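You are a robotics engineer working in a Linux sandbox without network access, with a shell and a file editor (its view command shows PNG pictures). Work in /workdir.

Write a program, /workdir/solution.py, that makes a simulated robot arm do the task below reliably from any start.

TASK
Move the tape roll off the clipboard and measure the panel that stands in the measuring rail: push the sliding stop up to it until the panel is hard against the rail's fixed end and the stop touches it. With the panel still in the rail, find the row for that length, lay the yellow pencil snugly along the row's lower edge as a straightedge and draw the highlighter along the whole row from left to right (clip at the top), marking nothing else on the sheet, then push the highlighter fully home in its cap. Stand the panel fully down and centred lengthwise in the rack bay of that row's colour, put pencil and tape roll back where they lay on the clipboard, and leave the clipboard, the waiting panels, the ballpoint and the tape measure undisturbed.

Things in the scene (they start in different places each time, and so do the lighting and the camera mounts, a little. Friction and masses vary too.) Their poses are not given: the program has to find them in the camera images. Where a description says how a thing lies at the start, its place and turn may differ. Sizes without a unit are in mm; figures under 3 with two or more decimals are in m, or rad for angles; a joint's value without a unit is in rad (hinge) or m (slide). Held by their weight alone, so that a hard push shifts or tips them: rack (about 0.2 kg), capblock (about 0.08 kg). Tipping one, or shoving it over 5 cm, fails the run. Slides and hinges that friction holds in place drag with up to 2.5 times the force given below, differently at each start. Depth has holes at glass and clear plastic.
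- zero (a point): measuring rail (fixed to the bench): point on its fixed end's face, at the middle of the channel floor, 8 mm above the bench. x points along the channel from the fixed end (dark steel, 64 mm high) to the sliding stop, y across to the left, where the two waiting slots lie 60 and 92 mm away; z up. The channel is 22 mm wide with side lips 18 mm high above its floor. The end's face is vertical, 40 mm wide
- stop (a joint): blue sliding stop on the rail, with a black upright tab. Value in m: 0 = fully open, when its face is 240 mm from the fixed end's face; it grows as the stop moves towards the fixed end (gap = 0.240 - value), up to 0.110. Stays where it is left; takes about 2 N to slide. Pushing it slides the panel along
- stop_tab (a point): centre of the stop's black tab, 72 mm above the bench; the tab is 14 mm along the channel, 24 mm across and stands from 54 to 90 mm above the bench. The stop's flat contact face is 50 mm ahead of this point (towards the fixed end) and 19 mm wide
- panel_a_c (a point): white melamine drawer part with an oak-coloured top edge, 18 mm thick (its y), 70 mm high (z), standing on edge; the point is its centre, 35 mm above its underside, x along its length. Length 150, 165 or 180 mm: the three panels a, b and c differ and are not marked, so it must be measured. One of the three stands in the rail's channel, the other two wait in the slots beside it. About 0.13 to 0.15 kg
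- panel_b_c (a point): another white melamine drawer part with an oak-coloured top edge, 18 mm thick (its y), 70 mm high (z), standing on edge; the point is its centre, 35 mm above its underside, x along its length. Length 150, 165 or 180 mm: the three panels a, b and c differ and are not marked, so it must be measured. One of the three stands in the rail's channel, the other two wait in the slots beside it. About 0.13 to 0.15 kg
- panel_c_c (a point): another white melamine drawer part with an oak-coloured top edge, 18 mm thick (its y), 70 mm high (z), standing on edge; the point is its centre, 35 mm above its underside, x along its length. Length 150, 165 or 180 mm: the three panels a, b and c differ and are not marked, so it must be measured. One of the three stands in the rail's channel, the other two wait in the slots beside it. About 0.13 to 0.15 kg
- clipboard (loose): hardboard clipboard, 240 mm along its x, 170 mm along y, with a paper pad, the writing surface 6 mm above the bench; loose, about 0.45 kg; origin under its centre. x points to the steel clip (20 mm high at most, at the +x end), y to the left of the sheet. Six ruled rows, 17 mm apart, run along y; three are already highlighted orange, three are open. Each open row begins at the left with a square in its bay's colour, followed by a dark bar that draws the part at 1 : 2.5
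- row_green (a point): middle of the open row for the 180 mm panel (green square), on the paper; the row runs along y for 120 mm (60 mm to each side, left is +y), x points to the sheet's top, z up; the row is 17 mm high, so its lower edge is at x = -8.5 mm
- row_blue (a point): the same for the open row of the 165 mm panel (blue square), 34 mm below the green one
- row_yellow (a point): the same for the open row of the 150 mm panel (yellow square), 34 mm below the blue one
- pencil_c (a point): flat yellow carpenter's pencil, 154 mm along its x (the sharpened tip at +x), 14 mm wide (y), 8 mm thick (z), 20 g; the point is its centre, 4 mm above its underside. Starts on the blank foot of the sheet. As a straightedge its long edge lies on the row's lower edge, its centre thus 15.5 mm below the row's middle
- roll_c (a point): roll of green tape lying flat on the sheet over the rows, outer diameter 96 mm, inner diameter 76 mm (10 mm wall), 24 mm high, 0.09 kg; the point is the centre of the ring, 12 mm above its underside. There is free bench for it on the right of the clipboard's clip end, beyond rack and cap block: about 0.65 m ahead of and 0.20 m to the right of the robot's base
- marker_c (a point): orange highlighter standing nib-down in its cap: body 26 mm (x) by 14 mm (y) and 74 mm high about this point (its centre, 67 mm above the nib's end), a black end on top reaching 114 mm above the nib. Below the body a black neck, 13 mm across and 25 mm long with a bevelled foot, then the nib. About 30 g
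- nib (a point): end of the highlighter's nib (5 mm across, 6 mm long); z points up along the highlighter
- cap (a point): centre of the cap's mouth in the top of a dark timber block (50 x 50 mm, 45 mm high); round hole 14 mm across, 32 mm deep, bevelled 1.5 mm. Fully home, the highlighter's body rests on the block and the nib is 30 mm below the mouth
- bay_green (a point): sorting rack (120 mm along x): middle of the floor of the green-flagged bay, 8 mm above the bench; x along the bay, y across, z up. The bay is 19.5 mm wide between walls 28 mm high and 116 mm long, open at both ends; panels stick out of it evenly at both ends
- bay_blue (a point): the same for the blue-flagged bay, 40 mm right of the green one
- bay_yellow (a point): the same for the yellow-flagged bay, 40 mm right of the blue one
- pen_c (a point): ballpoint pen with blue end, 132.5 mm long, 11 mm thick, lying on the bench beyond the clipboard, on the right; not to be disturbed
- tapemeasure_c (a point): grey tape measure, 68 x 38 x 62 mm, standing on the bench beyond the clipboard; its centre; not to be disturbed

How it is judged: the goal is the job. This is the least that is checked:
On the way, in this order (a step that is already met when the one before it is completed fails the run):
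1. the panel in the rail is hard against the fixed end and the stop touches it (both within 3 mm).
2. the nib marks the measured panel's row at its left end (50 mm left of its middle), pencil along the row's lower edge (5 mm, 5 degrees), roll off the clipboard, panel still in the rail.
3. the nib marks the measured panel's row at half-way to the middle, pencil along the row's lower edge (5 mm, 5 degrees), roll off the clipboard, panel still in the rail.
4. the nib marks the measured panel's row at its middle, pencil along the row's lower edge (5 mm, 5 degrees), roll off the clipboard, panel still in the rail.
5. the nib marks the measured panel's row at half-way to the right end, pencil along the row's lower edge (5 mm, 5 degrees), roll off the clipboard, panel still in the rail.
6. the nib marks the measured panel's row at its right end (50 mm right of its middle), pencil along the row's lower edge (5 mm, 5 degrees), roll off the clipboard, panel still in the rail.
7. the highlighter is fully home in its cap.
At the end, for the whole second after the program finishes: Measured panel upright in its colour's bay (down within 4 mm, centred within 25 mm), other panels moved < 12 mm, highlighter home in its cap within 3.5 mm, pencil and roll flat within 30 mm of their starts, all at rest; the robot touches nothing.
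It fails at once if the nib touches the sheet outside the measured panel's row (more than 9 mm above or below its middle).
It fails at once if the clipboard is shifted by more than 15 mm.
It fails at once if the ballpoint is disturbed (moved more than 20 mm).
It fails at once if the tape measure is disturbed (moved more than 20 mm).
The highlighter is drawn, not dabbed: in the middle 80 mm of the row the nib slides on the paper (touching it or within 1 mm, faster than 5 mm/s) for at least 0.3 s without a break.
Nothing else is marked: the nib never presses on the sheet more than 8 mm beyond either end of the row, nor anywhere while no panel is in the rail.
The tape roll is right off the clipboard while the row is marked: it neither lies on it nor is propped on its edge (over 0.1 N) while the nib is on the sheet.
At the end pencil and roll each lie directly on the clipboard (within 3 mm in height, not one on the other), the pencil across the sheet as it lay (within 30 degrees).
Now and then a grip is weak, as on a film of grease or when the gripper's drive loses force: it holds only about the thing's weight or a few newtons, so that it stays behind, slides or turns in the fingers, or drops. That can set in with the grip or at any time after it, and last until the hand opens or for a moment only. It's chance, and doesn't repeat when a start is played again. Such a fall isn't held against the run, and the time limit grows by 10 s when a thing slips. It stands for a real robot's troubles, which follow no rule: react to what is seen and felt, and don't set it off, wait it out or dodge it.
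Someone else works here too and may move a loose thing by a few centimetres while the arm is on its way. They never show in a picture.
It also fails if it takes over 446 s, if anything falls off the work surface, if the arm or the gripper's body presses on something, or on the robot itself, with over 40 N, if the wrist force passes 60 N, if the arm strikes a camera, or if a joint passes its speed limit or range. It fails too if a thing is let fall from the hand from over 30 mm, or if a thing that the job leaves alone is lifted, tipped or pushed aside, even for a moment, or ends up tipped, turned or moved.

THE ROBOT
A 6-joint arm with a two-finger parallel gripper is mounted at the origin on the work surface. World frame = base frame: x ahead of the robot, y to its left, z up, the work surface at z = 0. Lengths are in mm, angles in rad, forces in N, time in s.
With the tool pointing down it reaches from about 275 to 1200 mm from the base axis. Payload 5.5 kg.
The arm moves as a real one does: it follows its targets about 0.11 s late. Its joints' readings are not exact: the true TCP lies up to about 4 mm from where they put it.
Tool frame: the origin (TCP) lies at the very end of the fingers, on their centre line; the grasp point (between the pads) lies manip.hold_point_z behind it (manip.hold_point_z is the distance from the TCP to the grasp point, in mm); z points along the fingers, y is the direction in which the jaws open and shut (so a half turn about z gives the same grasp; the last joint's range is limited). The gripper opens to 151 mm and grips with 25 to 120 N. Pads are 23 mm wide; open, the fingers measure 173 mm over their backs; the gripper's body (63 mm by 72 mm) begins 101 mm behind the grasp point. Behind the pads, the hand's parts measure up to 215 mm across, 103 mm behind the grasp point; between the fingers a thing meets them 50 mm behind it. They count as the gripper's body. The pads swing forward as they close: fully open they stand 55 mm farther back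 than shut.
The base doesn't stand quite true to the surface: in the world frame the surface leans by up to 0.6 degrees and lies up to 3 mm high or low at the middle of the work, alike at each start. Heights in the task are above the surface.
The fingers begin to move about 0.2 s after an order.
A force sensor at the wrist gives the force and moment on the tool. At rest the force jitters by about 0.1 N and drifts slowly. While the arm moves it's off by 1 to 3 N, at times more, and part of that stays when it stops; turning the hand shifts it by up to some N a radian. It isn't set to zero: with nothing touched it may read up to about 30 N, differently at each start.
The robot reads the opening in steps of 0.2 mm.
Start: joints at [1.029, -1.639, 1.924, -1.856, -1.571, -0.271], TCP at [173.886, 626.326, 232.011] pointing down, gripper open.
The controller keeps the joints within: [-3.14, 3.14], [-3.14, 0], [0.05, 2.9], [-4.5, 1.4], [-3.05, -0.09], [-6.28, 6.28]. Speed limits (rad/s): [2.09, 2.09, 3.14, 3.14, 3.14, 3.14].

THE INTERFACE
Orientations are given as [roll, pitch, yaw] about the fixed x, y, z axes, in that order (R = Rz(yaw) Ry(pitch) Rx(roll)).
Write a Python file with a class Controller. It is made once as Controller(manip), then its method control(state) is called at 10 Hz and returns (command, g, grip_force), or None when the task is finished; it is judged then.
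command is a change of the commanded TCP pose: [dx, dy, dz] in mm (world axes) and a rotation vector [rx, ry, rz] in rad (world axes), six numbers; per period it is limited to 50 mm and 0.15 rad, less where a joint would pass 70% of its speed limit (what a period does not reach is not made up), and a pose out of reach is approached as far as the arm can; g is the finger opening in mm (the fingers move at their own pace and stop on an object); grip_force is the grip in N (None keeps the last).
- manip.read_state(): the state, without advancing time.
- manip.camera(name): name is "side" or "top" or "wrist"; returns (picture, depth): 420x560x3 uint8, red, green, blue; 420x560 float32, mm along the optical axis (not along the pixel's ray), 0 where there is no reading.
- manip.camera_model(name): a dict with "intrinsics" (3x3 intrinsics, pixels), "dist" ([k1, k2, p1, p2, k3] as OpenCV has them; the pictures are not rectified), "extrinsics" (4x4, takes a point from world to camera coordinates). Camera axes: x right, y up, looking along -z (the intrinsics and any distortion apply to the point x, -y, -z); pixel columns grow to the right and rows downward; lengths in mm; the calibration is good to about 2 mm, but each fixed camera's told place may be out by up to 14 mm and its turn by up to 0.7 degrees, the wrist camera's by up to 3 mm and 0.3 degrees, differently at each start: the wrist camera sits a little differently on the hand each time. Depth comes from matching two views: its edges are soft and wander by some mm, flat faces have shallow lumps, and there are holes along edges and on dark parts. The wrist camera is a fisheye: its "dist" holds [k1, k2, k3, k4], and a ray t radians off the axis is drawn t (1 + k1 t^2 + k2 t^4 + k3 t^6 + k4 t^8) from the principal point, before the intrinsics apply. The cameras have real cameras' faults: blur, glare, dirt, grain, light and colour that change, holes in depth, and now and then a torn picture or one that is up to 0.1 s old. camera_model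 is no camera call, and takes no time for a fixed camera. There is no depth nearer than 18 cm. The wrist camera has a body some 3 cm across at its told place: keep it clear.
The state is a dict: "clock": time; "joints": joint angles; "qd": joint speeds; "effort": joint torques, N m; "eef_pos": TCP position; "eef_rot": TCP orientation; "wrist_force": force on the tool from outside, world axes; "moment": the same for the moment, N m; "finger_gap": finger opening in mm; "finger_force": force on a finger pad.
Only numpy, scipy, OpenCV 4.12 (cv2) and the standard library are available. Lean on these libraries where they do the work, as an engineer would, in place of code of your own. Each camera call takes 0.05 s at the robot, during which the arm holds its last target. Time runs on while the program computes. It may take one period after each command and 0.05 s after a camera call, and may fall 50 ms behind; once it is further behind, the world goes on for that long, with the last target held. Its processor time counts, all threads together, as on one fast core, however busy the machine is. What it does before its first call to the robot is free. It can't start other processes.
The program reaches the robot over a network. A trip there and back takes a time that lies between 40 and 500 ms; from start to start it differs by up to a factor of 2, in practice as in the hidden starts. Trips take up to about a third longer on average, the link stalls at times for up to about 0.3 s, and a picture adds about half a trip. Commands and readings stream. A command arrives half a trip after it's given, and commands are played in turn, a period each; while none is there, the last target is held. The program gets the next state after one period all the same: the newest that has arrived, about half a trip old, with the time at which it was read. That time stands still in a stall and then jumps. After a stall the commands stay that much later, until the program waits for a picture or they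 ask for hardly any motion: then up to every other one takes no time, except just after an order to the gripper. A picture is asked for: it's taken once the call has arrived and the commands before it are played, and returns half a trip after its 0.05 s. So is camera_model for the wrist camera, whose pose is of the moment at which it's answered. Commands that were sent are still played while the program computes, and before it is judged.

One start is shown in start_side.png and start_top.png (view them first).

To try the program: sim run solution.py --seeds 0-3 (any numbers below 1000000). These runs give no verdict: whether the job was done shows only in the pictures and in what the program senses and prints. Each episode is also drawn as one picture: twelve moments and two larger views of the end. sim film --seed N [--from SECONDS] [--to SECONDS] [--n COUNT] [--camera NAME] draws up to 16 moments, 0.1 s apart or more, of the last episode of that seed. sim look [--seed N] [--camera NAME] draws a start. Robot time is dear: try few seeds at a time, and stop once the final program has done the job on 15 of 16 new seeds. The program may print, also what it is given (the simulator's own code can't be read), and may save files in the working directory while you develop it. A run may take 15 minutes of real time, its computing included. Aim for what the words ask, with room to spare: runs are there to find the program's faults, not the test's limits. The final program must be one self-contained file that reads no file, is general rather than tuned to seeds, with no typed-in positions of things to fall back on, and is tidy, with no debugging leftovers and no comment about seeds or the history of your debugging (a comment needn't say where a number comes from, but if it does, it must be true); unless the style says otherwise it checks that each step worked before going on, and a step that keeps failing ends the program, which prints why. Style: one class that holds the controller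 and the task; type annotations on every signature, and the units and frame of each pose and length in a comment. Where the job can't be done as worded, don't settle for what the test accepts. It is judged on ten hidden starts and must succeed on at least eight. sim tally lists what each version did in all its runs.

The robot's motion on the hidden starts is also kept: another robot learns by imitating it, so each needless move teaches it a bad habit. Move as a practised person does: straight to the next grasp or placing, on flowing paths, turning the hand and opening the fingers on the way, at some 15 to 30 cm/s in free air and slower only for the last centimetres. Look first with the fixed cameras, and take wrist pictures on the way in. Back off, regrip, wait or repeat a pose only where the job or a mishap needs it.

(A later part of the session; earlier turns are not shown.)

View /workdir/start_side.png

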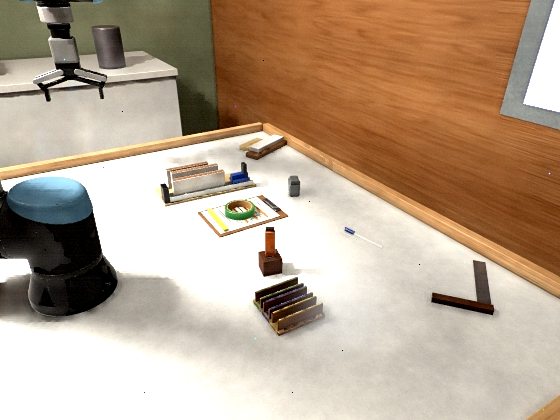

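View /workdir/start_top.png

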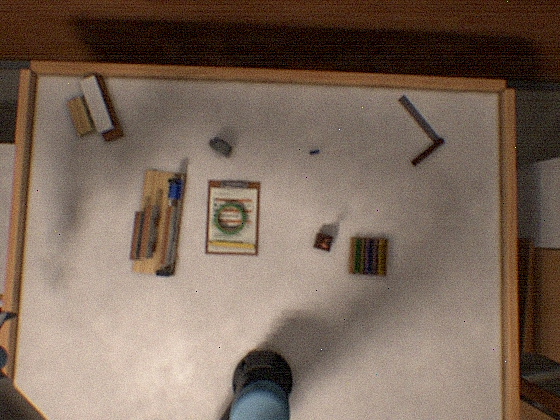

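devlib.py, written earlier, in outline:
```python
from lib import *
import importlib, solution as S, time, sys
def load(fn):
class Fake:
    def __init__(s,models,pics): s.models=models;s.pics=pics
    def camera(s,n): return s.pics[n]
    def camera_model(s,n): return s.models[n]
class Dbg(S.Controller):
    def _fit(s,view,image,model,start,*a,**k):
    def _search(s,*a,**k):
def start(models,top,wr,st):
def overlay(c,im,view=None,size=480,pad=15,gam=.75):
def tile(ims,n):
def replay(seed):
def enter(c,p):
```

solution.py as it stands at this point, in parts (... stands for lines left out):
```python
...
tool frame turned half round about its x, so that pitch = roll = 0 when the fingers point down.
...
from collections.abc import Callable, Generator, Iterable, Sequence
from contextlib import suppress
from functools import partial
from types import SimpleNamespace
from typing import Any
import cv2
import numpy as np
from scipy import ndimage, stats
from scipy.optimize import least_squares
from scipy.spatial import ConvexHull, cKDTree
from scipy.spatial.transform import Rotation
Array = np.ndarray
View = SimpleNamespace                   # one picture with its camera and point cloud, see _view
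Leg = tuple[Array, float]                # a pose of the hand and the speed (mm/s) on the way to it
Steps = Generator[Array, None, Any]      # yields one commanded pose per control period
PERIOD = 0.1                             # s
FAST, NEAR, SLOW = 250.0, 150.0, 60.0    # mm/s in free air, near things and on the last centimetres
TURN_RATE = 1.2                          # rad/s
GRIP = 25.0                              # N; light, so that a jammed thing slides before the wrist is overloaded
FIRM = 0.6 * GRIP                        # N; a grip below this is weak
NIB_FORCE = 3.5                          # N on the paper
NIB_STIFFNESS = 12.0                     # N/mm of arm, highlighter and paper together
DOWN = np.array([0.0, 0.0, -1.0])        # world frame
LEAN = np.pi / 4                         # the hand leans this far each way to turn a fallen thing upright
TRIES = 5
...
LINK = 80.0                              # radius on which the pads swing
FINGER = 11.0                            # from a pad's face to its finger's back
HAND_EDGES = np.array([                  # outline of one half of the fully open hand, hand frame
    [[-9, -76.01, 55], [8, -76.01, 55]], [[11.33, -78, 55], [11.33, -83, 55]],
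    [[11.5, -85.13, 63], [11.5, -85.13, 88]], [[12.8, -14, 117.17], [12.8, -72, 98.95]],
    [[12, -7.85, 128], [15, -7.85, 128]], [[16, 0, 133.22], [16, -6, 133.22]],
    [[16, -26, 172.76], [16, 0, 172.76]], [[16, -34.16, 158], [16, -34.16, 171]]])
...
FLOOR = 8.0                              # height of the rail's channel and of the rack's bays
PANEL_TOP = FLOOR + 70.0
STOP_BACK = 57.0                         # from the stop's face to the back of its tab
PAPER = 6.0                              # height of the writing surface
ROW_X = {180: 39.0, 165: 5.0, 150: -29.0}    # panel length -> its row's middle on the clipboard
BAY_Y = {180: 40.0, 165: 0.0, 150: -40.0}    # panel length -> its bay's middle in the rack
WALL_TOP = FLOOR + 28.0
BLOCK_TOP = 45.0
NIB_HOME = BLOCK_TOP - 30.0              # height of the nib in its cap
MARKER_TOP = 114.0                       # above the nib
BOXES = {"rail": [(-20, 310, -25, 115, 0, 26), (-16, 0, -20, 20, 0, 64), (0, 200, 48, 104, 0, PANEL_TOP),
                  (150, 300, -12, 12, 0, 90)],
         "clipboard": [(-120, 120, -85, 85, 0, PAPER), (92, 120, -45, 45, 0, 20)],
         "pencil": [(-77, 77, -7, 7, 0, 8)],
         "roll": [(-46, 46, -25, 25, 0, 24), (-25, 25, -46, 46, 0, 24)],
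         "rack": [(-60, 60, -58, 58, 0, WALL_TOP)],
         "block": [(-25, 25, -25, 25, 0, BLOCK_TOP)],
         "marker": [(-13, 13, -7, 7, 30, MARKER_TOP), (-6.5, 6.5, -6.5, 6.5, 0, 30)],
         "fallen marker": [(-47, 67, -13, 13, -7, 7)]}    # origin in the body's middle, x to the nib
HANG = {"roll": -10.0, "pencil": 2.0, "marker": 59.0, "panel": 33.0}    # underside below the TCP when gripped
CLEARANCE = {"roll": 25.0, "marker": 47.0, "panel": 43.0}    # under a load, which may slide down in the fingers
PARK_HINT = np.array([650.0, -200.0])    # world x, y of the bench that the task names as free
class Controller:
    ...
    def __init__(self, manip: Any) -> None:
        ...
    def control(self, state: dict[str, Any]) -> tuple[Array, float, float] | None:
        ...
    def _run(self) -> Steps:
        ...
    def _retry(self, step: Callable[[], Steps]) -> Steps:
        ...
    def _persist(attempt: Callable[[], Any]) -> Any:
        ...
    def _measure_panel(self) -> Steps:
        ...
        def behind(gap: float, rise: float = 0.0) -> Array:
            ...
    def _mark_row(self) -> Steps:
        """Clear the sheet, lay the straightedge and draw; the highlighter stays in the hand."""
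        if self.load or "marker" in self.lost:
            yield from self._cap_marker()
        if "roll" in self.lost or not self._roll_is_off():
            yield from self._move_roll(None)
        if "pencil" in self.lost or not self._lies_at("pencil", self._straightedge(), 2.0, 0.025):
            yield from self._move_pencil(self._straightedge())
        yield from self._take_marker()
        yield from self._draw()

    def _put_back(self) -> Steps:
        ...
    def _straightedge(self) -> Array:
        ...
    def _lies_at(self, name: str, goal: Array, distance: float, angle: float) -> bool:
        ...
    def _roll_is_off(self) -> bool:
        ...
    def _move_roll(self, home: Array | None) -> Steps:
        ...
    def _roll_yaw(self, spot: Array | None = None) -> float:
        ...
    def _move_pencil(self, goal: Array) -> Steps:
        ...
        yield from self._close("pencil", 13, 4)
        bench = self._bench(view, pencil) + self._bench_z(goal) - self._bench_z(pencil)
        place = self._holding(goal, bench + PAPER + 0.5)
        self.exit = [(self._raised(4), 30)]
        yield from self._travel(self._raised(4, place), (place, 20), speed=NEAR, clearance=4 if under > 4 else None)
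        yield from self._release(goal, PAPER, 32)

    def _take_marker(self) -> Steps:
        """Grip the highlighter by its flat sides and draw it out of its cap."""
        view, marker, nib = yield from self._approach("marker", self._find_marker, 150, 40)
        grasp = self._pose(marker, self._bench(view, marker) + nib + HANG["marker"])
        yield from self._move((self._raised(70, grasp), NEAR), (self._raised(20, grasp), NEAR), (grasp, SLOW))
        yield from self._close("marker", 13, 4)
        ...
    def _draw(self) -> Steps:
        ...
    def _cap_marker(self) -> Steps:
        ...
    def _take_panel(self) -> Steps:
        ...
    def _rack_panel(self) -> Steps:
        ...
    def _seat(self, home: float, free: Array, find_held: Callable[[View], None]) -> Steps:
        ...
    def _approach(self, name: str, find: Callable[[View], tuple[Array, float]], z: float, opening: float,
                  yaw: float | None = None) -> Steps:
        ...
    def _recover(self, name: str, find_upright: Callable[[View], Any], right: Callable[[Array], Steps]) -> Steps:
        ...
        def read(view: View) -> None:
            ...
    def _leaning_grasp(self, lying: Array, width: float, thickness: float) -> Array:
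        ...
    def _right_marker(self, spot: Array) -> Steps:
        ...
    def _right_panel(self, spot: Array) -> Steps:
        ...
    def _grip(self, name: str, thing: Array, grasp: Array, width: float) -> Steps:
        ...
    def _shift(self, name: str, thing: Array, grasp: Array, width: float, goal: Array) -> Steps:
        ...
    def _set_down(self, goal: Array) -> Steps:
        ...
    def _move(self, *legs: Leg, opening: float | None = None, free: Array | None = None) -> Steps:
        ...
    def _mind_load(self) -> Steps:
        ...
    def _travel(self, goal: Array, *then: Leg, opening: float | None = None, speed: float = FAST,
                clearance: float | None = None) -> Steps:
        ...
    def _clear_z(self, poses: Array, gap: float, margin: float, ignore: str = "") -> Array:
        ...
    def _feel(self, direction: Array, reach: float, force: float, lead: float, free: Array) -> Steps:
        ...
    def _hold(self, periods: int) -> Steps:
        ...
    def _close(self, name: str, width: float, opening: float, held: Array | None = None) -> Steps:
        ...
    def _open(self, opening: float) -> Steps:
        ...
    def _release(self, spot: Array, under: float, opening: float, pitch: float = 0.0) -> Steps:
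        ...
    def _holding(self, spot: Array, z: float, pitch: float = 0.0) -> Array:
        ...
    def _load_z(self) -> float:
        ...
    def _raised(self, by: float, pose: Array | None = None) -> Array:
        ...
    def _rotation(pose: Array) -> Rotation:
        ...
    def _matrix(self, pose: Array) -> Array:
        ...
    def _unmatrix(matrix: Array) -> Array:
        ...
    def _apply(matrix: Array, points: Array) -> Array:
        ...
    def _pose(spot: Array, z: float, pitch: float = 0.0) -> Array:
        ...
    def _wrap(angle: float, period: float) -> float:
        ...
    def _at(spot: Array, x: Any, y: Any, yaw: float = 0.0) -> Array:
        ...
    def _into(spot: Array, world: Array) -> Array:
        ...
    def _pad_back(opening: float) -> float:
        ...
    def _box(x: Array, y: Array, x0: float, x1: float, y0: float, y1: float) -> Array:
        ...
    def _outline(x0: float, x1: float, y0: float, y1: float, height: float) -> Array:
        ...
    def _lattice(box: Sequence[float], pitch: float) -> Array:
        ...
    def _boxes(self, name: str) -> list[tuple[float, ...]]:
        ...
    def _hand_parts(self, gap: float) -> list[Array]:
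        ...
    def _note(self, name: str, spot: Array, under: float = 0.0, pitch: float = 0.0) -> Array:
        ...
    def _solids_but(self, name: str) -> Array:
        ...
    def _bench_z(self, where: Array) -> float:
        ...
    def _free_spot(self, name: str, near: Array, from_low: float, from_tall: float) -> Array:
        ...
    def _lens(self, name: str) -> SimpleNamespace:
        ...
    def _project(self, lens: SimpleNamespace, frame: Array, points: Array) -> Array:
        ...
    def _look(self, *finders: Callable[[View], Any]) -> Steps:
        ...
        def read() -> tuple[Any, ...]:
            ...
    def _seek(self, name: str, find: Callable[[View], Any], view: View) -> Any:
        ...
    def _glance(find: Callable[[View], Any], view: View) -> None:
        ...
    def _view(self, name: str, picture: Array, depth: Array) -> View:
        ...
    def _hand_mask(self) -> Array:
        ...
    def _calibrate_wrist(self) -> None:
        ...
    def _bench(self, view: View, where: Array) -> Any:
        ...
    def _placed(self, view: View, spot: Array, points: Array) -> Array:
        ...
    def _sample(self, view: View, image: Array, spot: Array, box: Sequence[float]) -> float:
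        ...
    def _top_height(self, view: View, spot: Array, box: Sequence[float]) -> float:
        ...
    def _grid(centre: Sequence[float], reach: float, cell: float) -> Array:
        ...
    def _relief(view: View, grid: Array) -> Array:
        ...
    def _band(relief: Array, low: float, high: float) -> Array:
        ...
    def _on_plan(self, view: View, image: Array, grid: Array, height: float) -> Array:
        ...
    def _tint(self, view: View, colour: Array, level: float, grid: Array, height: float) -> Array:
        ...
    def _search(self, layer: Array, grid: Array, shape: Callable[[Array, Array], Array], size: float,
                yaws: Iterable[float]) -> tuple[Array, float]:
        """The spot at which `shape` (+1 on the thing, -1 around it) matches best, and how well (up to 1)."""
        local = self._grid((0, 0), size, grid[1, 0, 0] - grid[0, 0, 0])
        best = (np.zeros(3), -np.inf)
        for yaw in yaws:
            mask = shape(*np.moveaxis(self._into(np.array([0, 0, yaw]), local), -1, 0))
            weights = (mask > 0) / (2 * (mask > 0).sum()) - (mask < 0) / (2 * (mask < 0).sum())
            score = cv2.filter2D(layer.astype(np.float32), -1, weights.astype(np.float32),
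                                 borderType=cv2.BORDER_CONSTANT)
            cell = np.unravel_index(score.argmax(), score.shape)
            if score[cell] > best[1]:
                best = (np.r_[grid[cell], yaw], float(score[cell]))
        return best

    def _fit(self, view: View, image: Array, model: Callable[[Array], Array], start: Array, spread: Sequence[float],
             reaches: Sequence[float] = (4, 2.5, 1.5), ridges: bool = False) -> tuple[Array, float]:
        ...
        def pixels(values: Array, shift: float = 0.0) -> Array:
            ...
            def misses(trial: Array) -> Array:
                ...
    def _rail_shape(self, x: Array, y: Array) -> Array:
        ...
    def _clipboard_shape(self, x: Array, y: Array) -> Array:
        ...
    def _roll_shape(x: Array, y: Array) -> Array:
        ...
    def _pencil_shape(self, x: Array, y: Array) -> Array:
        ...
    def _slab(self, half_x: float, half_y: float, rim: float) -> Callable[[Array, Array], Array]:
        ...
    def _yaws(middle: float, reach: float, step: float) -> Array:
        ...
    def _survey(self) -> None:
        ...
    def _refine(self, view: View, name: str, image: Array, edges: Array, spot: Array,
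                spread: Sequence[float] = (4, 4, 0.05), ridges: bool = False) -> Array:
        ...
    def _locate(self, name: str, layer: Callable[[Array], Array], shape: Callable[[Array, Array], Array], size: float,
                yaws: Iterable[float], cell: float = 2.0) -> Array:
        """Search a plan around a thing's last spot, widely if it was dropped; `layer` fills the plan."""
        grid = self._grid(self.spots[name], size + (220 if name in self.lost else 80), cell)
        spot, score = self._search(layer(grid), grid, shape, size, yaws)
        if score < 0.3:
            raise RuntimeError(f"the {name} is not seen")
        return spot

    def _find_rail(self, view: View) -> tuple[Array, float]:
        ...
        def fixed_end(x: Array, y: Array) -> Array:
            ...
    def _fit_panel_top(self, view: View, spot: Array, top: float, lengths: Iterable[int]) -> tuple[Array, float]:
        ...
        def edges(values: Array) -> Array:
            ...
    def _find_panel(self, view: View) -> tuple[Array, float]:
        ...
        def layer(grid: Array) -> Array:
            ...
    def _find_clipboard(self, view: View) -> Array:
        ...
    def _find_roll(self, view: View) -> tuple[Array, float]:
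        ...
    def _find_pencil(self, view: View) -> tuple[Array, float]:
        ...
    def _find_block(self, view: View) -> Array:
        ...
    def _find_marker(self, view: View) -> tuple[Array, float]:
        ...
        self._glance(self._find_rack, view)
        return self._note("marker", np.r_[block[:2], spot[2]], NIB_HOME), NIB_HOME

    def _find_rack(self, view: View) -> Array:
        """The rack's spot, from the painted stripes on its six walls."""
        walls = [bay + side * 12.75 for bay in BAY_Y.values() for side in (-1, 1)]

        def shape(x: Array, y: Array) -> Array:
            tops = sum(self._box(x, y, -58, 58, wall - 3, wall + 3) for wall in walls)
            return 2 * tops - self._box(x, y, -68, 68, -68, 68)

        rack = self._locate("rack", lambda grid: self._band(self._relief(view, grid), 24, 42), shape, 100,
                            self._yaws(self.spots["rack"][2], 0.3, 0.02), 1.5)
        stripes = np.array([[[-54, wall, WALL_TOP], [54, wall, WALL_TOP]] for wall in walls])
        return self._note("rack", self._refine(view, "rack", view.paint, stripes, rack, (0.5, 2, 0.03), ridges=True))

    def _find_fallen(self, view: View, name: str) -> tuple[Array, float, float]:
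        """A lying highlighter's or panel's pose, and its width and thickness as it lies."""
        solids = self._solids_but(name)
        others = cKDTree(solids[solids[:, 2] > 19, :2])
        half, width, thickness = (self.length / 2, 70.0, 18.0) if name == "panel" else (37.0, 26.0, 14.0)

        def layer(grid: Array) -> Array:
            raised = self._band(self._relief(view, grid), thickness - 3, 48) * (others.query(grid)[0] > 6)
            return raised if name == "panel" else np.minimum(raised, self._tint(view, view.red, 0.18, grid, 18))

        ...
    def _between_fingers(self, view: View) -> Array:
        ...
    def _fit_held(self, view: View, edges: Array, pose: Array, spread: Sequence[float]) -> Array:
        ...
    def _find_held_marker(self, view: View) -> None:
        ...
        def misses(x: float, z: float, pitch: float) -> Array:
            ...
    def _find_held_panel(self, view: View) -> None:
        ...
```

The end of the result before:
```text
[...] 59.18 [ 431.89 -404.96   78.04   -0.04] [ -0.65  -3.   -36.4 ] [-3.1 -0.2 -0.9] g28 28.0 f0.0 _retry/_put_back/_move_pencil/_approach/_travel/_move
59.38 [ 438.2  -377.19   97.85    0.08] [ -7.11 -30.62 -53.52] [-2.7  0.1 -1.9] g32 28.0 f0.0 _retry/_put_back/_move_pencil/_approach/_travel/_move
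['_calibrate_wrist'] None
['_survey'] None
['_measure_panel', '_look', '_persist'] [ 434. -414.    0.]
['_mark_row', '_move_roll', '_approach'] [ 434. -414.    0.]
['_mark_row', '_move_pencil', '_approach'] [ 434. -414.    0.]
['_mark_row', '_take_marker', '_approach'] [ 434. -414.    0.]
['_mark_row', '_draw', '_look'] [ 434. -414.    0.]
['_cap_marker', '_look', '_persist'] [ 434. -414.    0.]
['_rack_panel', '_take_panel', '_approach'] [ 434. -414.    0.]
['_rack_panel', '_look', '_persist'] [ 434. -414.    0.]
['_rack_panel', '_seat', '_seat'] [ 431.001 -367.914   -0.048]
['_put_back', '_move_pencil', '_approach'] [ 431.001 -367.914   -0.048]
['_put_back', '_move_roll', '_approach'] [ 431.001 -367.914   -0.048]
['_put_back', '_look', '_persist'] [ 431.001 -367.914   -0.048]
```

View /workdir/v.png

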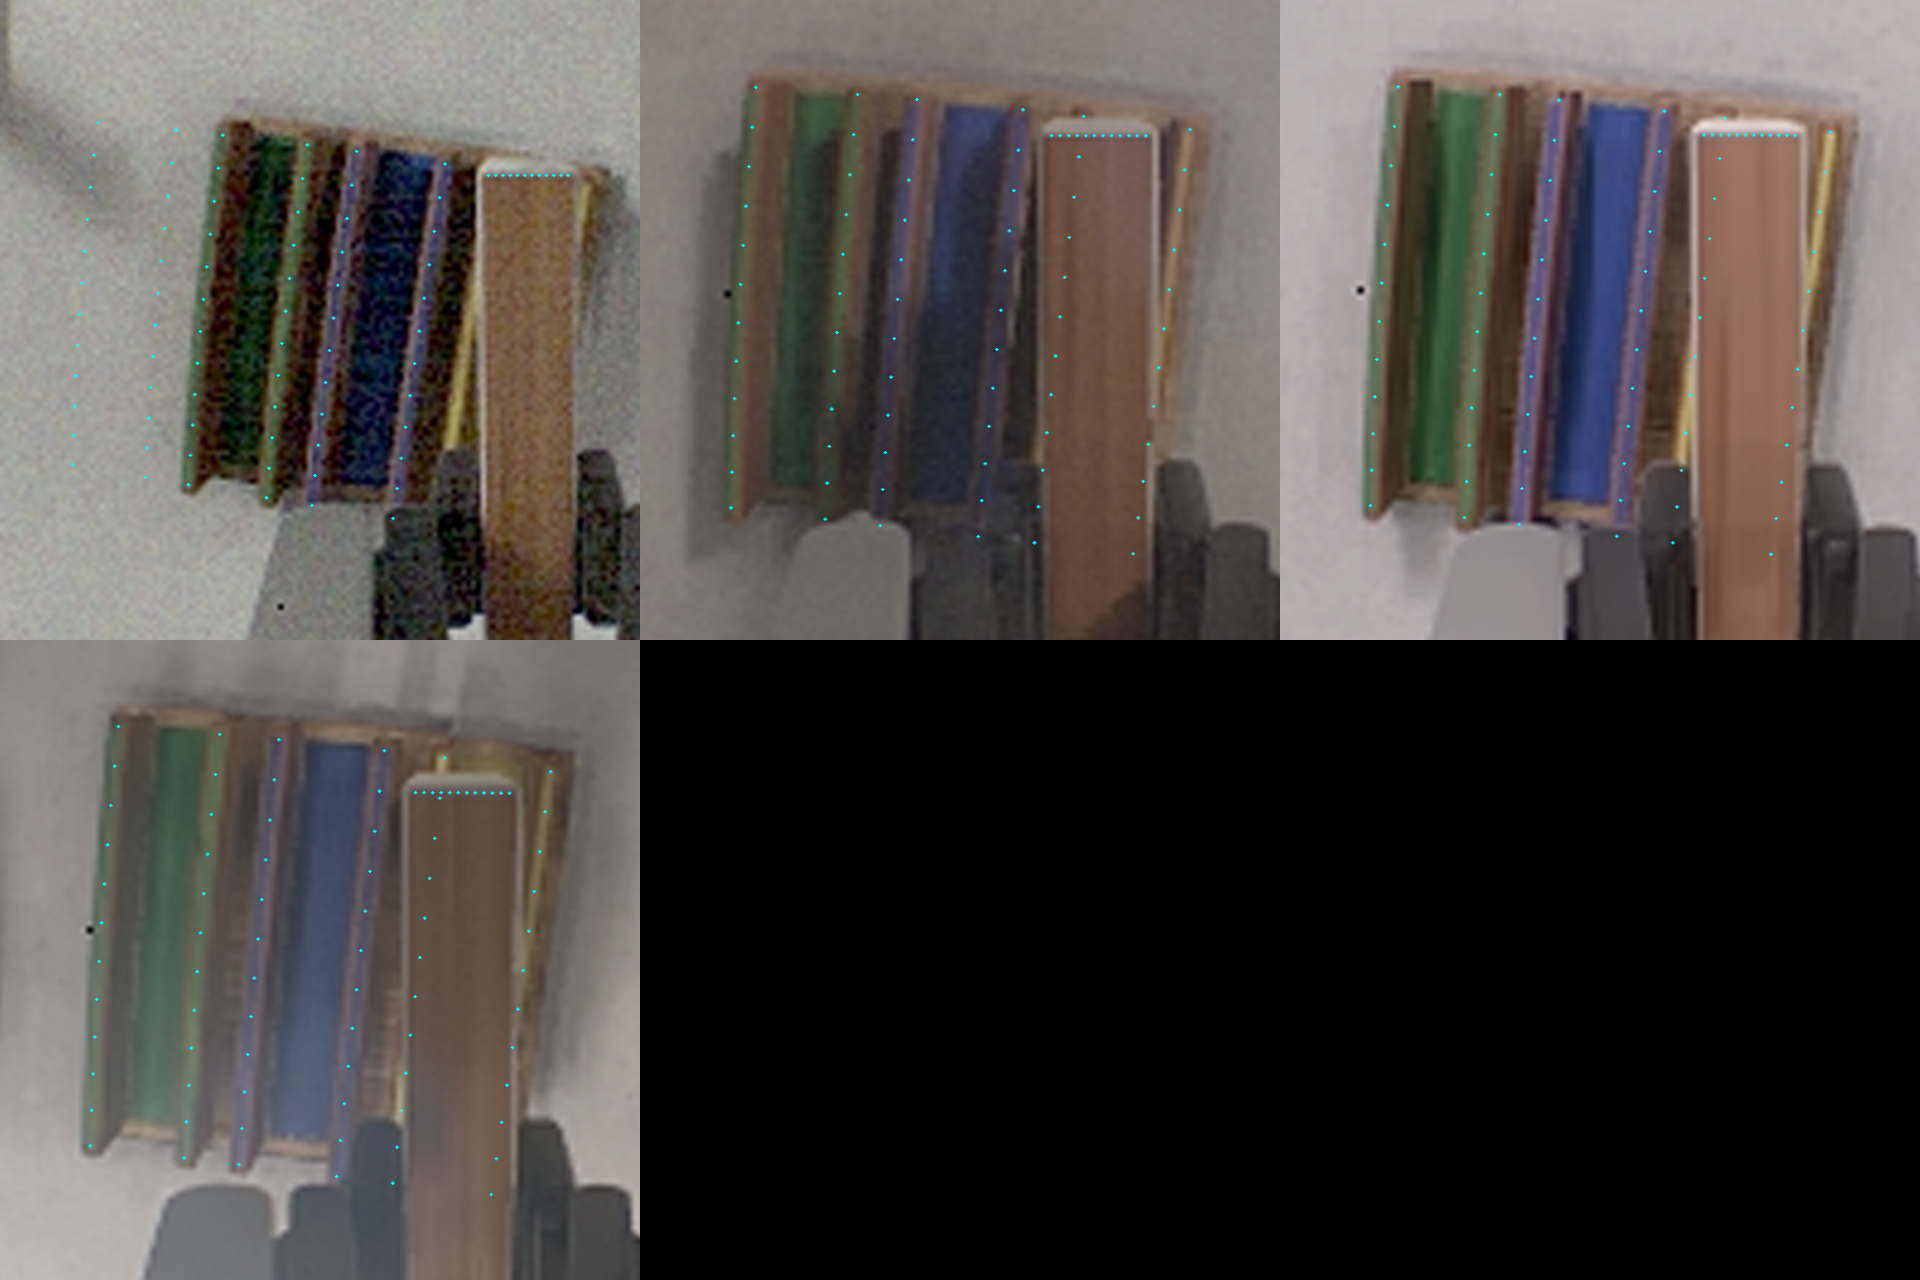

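```bash
cd /workdir && python3 - <<'E'
exec(open('ed.py').read())
between('        """The spot at which `shape`','            cell = np.unravel_index','''        """The spot at which `shape` (+1 on the thing, -1 around it) matches best, and how well (up to 1).

        Layer and shape may have several channels, whose scores are averaged.
        """
        local = self._grid((0, 0), size, grid[1, 0, 0] - grid[0, 0, 0])
        channels = cv2.split(layer.astype(np.float32))
        best = (np.zeros(3), -np.inf)
        for yaw in yaws:
            mask = shape(*np.moveaxis(self._into(np.array([0, 0, yaw]), local), -1, 0))
            weights = (mask > 0) / (2 * (mask > 0).sum(axis=(0, 1))) - (mask < 0) / (2 * (mask < 0).sum(axis=(0, 1)))
            score = np.mean([cv2.filter2D(channel, -1, kernel, borderType=cv2.BORDER_CONSTANT)
                             for channel, kernel in zip(channels, cv2.split(weights.astype(np.float32)))], axis=0)
''')
between("        def shape(x: Array, y: Array) -> Array:\n            tops","        stripes = np.array","""        def shape(x: Array, y: Array) -> Array:
            tops = sum(self._box(x, y, -58, 58, wall - 3, wall + 3) for wall in walls)
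            around = self._box(x, y, -68, 68, -68, 68)
            bays = [self._box(x, y, -58, 58, bay - 16, bay + 16) for bay in BAY_Y.values()]
            return np.dstack([2 * tops - around, *(bay * (1 + tops) - around for bay in bays)])

        def layer(grid: Array) -> Array:
            \"\"\"The walls repeat from bay to bay and the load hides some, so each bay's colour counts too.\"\"\"
            return np.dstack([self._band(self._relief(view, grid), 24, 42),
                              *(self._tint(view, colour, 0.06, grid, WALL_TOP)
                                for colour in (view.green, view.blue, view.yellow))])

        rack = self._locate("rack", layer, shape, 100, self._yaws(self.spots["rack"][2], 0.3, 0.02), 1.5)
""")
done()
E
cat > t18.py <<'E'
from devlib import *
for s in sys.argv[1:]:
  o,c=replay(s);r0=None
  for p in o['pics'][2:]:
    w=p['where']
    if p['name']!='wrist' or '_recover' in w or '_seat' in w: continue
    if '_take_marker' in w or (p['load'] and p['load']['name']=='panel'):
        v=enter(c,p);t=time.process_time();r=attempt(c._find_rack,v);t=time.process_time()-t
        print(s,w[2][:6],c.length,c.info[0],c.info[-1][:8],r if isinstance(r,Exception) else np.round(r-p['spots']['rack'],2),'%.2f'%t)
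E
python3 t18.py 0 1 2 3 5 6 7 8 20 21 22 24 25 26 27 28 29
```

```text
0 _mark_ 165 search 0.52 fit 1.00 [-9.01 -1.21  0.09] 0.73
0 _rack_ 165 search 0.45 fit 1.00 [-1.5  -1.41  0.  ] 0.79
1 _mark_ 150 search 0.27 search 0 the rack is not seen 0.76
1 _rack_ 150 search 0.48 fit 1.00 [-1.5   0.41 -0.  ] 0.80
2 _mark_ 180 search 0.22 search 0 the rack is not seen 0.70
2 _rack_ 180 search 0.56 fit 1.00 [19.52 -9.18  0.  ] 0.73
2 _rack_ 180 search 0.53 fit 1.00 [-1.49 -0.43 -0.01] 0.72
3 _mark_ 180 search 0.66 fit 1.00 [-16.5   29.83  -0.02] 0.78
3 _rack_ 180 search 0.48 fit 1.00 [ 0.01 -2.03 -0.  ] 0.71
5 _mark_ 180 search 0.31 fit 0.91 [ 4.5  -1.26 -0.01] 0.71
5 _rack_ 180 search 0.40 fit 1.00 [ 0.01 -0.58  0.  ] 0.72
5 _rack_ 180 search 0.39 fit 1.00 [ 3.01 -0.46  0.01] 0.72
5 _rack_ 180 search 0.39 fit 1.00 [-1.49 -0.24 -0.  ] 0.72
6 _mark_ 180 search 0.61 fit 1.00 [-1.49  7.02 -0.07] 0.72
6 _rack_ 180 search 0.39 fit 1.00 [-1.5  -1.02 -0.  ] 0.72
7 _mark_ 165 search 0.07 search 0 the rack is not seen 0.69
7 _rack_ 165 search 0.43 fit 0.97 [3.   4.63 0.01] 0.74
8 _mark_ 150 search 0.69 fit 1.00 [ 4.51 20.52 -0.05] 0.74
8 _mark_ 150 search 0.67 fit 1.00 [-1.5   0.19  0.  ] 0.73
8 _rack_ 150 search 0.42 fit 1.00 [ 1.5   0.85 -0.  ] 0.71
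20 _mark_ 165 search 0.56 fit 0.86 [-18.    25.42   0.02] 0.68
20 _rack_ 165 search 0.41 fit 0.97 [ 3.01  1.12 -0.  ] 0.75
21 _mark_ 165 search 0.34 fit 0.98 [-11.99  -6.14   0.02] 0.74
21 _rack_ 165 search 0.22 search 0 the rack is not seen 0.71
22 _mark_ 150 search 0.32 fit 0.99 [4.49 1.26 0.01] 0.71
22 _mark_ 150 search 0.51 fit 1.00 [-0.01  0.01  0.  ] 0.72
22 _rack_ 150 search 0.44 fit 1.00 [-3.   -0.11 -0.  ] 0.72
24 _mark_ 180 search 0.21 search 0 the rack is not seen 0.70
24 _rack_ 180 search 0.37 fit 1.00 [-1.49 -0.2  -0.01] 0.73
25 _mark_ 180 search 0.31 fit 1.00 [ 4.5  27.2   0.03] 0.71
25 _rack_ 180 search 0.39 fit 0.92 [16.5  28.77  0.03] 0.72
26 _mark_ 150 search 0.63 fit 1.00 [16.51 -5.03  0.05] 0.74
26 _rack_ 150 search 0.42 fit 1.00 [ 3.   -0.68 -0.  ] 0.74
27 _mark_ 150 search 0.20 search 0 the rack is not seen 0.70
27 _rack_ 150 search 0.39 fit 1.00 [-0.    0.48 -0.  ] 0.72
28 _mark_ 150 search 0.37 fit 0.81 [-0.   -8.97 -0.01] 0.74
28 _rack_ 150 search 0.36 fit 1.00 [-2.99 -1.22  0.  ] 0.74
29 _mark_ 150 search 0.21 search 0 the rack is not seen 0.71
29 _rack_ 150 search 0.31 fit 0.99 [-3.    6.1  -0.05] 0.73
```

```bash
cd /workdir && cat > t19.py <<'E'
from devlib import *
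ims=[]
class D(Dbg):
    def _search(s,layer,grid,shape,size,yaws):
        r=super()._search(layer,grid,shape,size,yaws);g=s._grid(r[0],90,1.);ij=((s._at(r[0],*np.moveaxis(g-r[0][:2],-1,0))[...,:2]-grid[0,0])/(grid[1,0,0]-grid[0,0,0])).astype(np.float32)
        L=cv2.remap(layer.astype(np.float32),ij[...,::-1].copy(),None,0)[::-1,::-1]
        im=np.hstack([((np.dstack([L[...,k]]*3)+1)*127).astype(np.uint8) for k in range(L.shape[2])]).copy();cv2.putText(im,f'{seed} {r[1]:.2f}',(2,14),0,.5,(255,0,0));ims.append(im);return r
for seed in sys.argv[1:]:
  o,c=replay(seed);c.__class__=D
  p=[p for p in o['pics'][2:] if p['name']=='wrist' and p['load'] and p['load']['name']=='panel' and '_recover' not in p['where']][0]
  attempt(c._find_rack,enter(c,p))
save('v.png',tile(ims,2))
E
python3 t19.py 21 29 28 25 24 7 5 6 2 0 1 3
```

View /workdir/v.png

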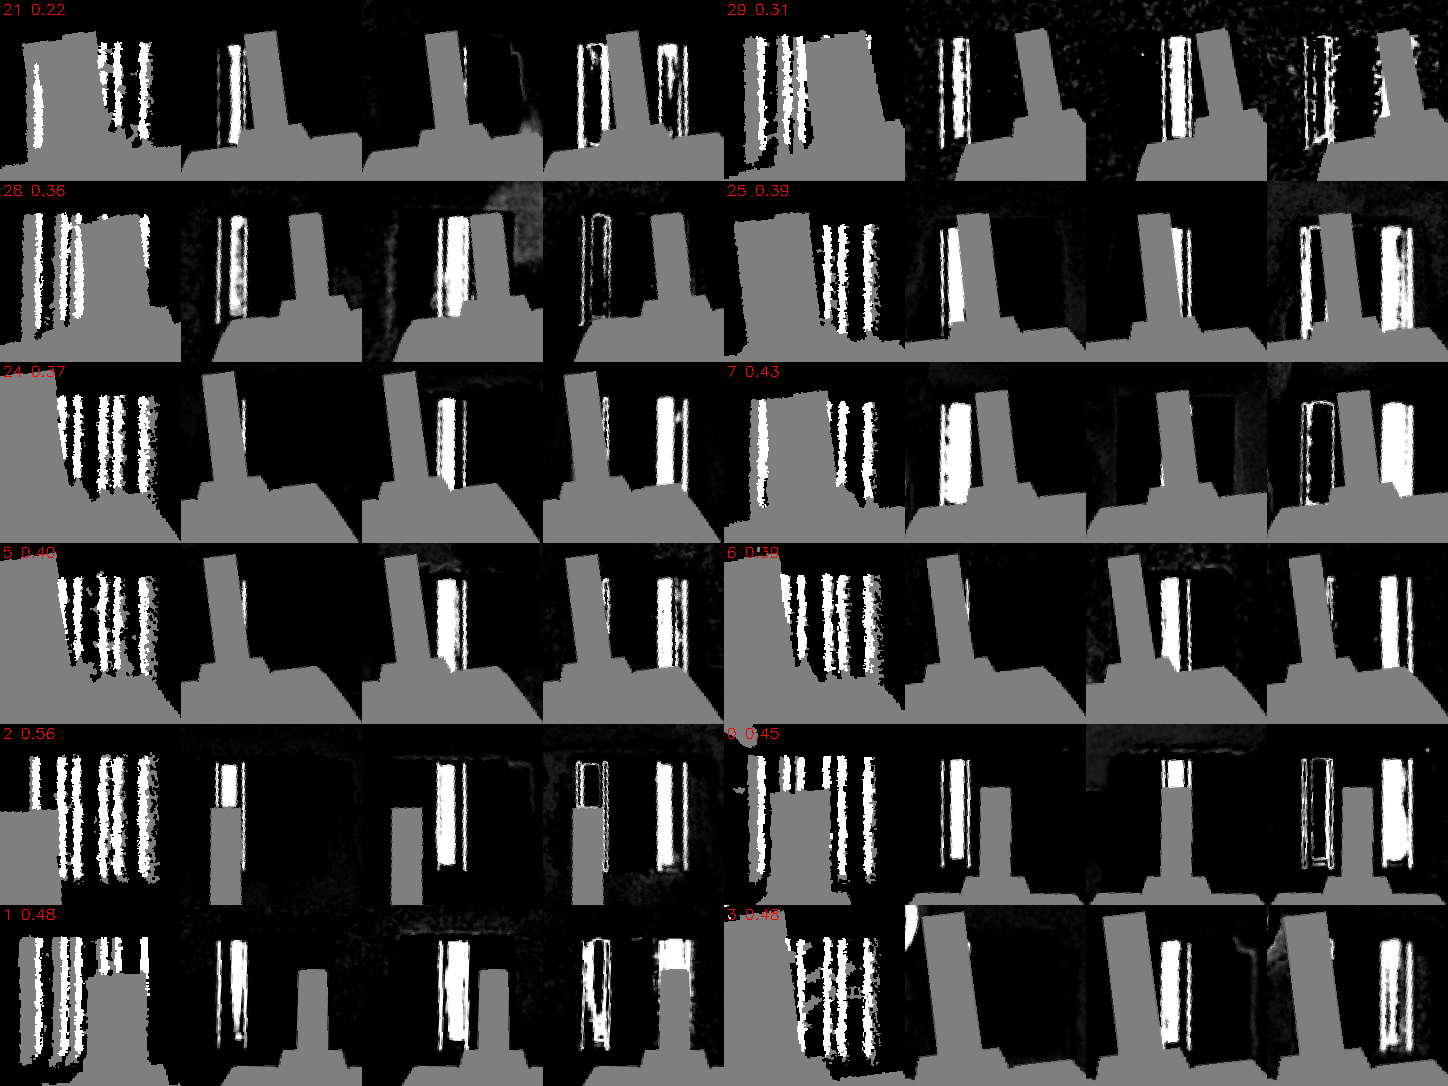

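```bash
cd /workdir && python3 - <<'E'
exec(open('ed.py').read())
rep("bay * (1 + tops) - around","2 * bay - around")
rep('self._yaws(self.spots["rack"][2], 0.3, 0.02), 1.5)','self._yaws(self.spots["rack"][2], 0.27, 0.03), least=0.15)')
rep("yaws: Iterable[float], cell: float = 2.0) -> Array:","yaws: Iterable[float], cell: float = 2.0, least: float = 0.3) -> Array:")
rep('''        if score < 0.3:
            raise RuntimeError(f"the {name} is not seen")''','''        if score < least:
            raise RuntimeError(f"the {name} is not seen")''')
rep('''widely if it was dropped; `layer` fills the plan."""''','''widely if it was dropped, for a match of at `least` this score."""''')
rep('''        """Search a plan around a thing's last spot, widely if it was dropped, for a match of at `least` this score."""''',
'''        """Search a plan, which `layer` fills, around a thing's last spot; widely if it was dropped."""''')
rep('''        spot, score = self._search(layer(grid), grid, shape, size, yaws)
        if score < least''','''        spot, score = self._search(layer(grid), grid, shape, size, yaws)
        if score < min_score''');rep("least: float = 0.3","min_score: float = 0.3");rep("least=0.15","min_score=0.15")
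done()
E
cat > t18.py <<'E'
from devlib import *
class D(Dbg):
    def _search(s,layer,grid,shape,size,yaws):
        r=super()._search(layer,grid,shape,size,yaws)
        m=shape(*np.moveaxis(s._into(np.array([0,0,r[0][2]]),s._grid((0,0),size,2.)),-1,0));w=(m>0)/(2*(m>0).sum((0,1)))-(m<0)/(2*(m<0).sum((0,1)))
        sc=np.mean([cv2.filter2D(layer[...,k].astype('f'),-1,w[...,k].astype('f'),borderType=0) for k in range(4)],0)
        s.second=sc[abs(s._into(r[0],grid)[...,1])>9].max();return r
for s in sys.argv[1:]:
  o,c=replay(s);r0=None;c.__class__=D
  for p in o['pics'][2:]:
    w=p['where']
    if p['name']!='wrist' or '_recover' in w or '_seat' in w: continue
    if '_take_marker' in w or (p['load'] and p['load']['name']=='panel'):
        v=enter(c,p);t=time.process_time();r=attempt(c._find_rack,v);t=time.process_time()-t
        print(s,w[2][:6],c.length,c.info[0],'2nd %.2f'%c.second,c.info[-1][:8],r if isinstance(r,Exception) else np.round(r-p['spots']['rack'],2),'%.2f'%t)
E
python3 t18.py 0 1 2 3 5 6 7 8 9 20 21 22 24 25 26 27 28 29
```

```text
0 _mark_ 165 search 0.48 2nd 0.23 fit 1.00 [-8.   -1.12  0.09] 0.31
0 _rack_ 165 search 0.49 2nd 0.21 fit 1.00 [-2.   -1.46  0.  ] 0.32
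1 _mark_ 150 search 0.16 2nd 0.12 fit 0.66 [  4.   -18.2   -0.05] 0.33
1 _rack_ 150 search 0.46 2nd 0.21 fit 1.00 [-1.99  0.41 -0.  ] 0.33
2 _mark_ 180 search 0.14 2nd 0.10 search 0 the rack is not seen 0.29
2 _rack_ 180 search 0.52 2nd 0.24 fit 1.00 [20.01 -9.27  0.  ] 0.33
2 _rack_ 180 search 0.50 2nd 0.23 fit 1.00 [ 2.01 -1.06 -0.01] 0.32
3 _mark_ 180 search 0.66 2nd 0.26 fit 1.00 [-16.    29.77  -0.02] 0.31
3 _rack_ 180 search 0.43 2nd 0.23 fit 1.00 [-2.   -1.76 -0.  ] 0.31
5 _mark_ 180 search 0.16 2nd 0.10 fit 0.95 [ 6.   -1.42 -0.01] 0.31
5 _rack_ 180 search 0.38 2nd 0.18 fit 1.00 [ 2.01 -0.95  0.  ] 0.31
5 _rack_ 180 search 0.38 2nd 0.18 fit 0.87 [20.01 -3.4   0.01] 0.32
5 _rack_ 180 search 0.38 2nd 0.18 fit 0.86 [18.   -3.64 -0.  ] 0.32
6 _mark_ 180 search 0.47 2nd 0.23 fit 1.00 [-1.99  7.06 -0.07] 0.32
6 _rack_ 180 search 0.36 2nd 0.20 fit 1.00 [ 0.   -1.11 -0.  ] 0.32
7 _mark_ 165 search 0.07 2nd 0.06 search 0 the rack is not seen 0.29
7 _rack_ 165 search 0.45 2nd 0.22 fit 0.97 [2.   4.49 0.01] 0.33
8 _mark_ 150 search 0.56 2nd 0.26 fit 1.00 [ 4.   20.55 -0.05] 0.32
8 _mark_ 150 search 0.54 2nd 0.25 fit 1.00 [-2.    0.21  0.  ] 0.32
8 _rack_ 150 search 0.41 2nd 0.21 fit 1.00 [-0.    0.94 -0.  ] 0.32
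9 _mark_ 150 search 0.21 2nd 0.11 fit 0.96 [-34.01 -17.24   0.02] 0.31
9 _mark_ 150 search 0.23 2nd 0.11 fit 0.99 [-0.01 -0.84 -0.  ] 0.33
9 _mark_ 150 search 0.21 2nd 0.10 fit 0.98 [-2.01 -1.12 -0.  ] 0.34
9 _rack_ 150 search 0.41 2nd 0.18 fit 1.00 [ 2.01 -0.91 -0.  ] 0.32
9 _rack_ 150 search 0.39 2nd 0.18 fit 1.00 [-1.99 -0.96  0.01] 0.32
9 _rack_ 150 search 0.39 2nd 0.18 fit 1.00 [ 2.01 -0.9  -0.  ] 0.32
9 _rack_ 150 search 0.41 2nd 0.18 fit 1.00 [ 2.01 -0.52  0.  ] 0.32
9 _rack_ 150 search 0.39 2nd 0.19 fit 1.00 [ 2.01 -0.94 -0.  ] 0.32
20 _mark_ 165 search 0.38 2nd 0.18 fit 0.86 [-18.    25.45   0.02] 0.32
20 _rack_ 165 search 0.44 2nd 0.21 fit 0.95 [8.  2.1 0. ] 0.29
21 _mark_ 165 search 0.30 2nd 0.15 fit 0.97 [-9.99 -6.44  0.02] 0.31
21 _rack_ 165 search 0.23 2nd 0.09 fit 0.92 [12.  -3.5  0. ] 0.32
22 _mark_ 150 search 0.25 2nd 0.13 fit 0.99 [3.99 1.15 0.01] 0.32
22 _mark_ 150 search 0.37 2nd 0.17 fit 0.99 [2.   0.28 0.  ] 0.32
22 _rack_ 150 search 0.41 2nd 0.18 fit 1.00 [-2.    0.02 -0.  ] 0.32
24 _mark_ 180 search 0.10 2nd 0.09 search 0 the rack is not seen 0.29
24 _rack_ 180 search 0.35 2nd 0.18 fit 0.97 [ 4.01 -1.12 -0.01] 0.32
25 _mark_ 180 search 0.17 2nd 0.09 fit 1.00 [ 5.99 27.34  0.03] 0.33
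25 _rack_ 180 search 0.42 2nd 0.21 fit 0.93 [16.   28.7   0.03] 0.33
26 _mark_ 150 search 0.49 2nd 0.22 fit 1.00 [18.01 -5.23  0.05] 0.32
26 _rack_ 150 search 0.43 2nd 0.21 fit 1.00 [ 2.   -0.54 -0.  ] 0.32
27 _mark_ 150 search 0.13 2nd 0.08 search 0 the rack is not seen 0.29
27 _rack_ 150 search 0.39 2nd 0.21 fit 1.00 [-2.01  0.72 -0.  ] 0.31
28 _mark_ 150 search 0.23 2nd 0.10 fit 0.81 [-4.   -9.72 -0.  ] 0.32
28 _rack_ 150 search 0.36 2nd 0.17 fit 1.00 [-1.99 -1.04  0.  ] 0.32
29 _mark_ 150 search 0.13 2nd 0.08 search 0 the rack is not seen 0.29
29 _rack_ 150 search 0.33 2nd 0.16 fit 0.96 [ 0.    5.94 -0.05] 0.31
```

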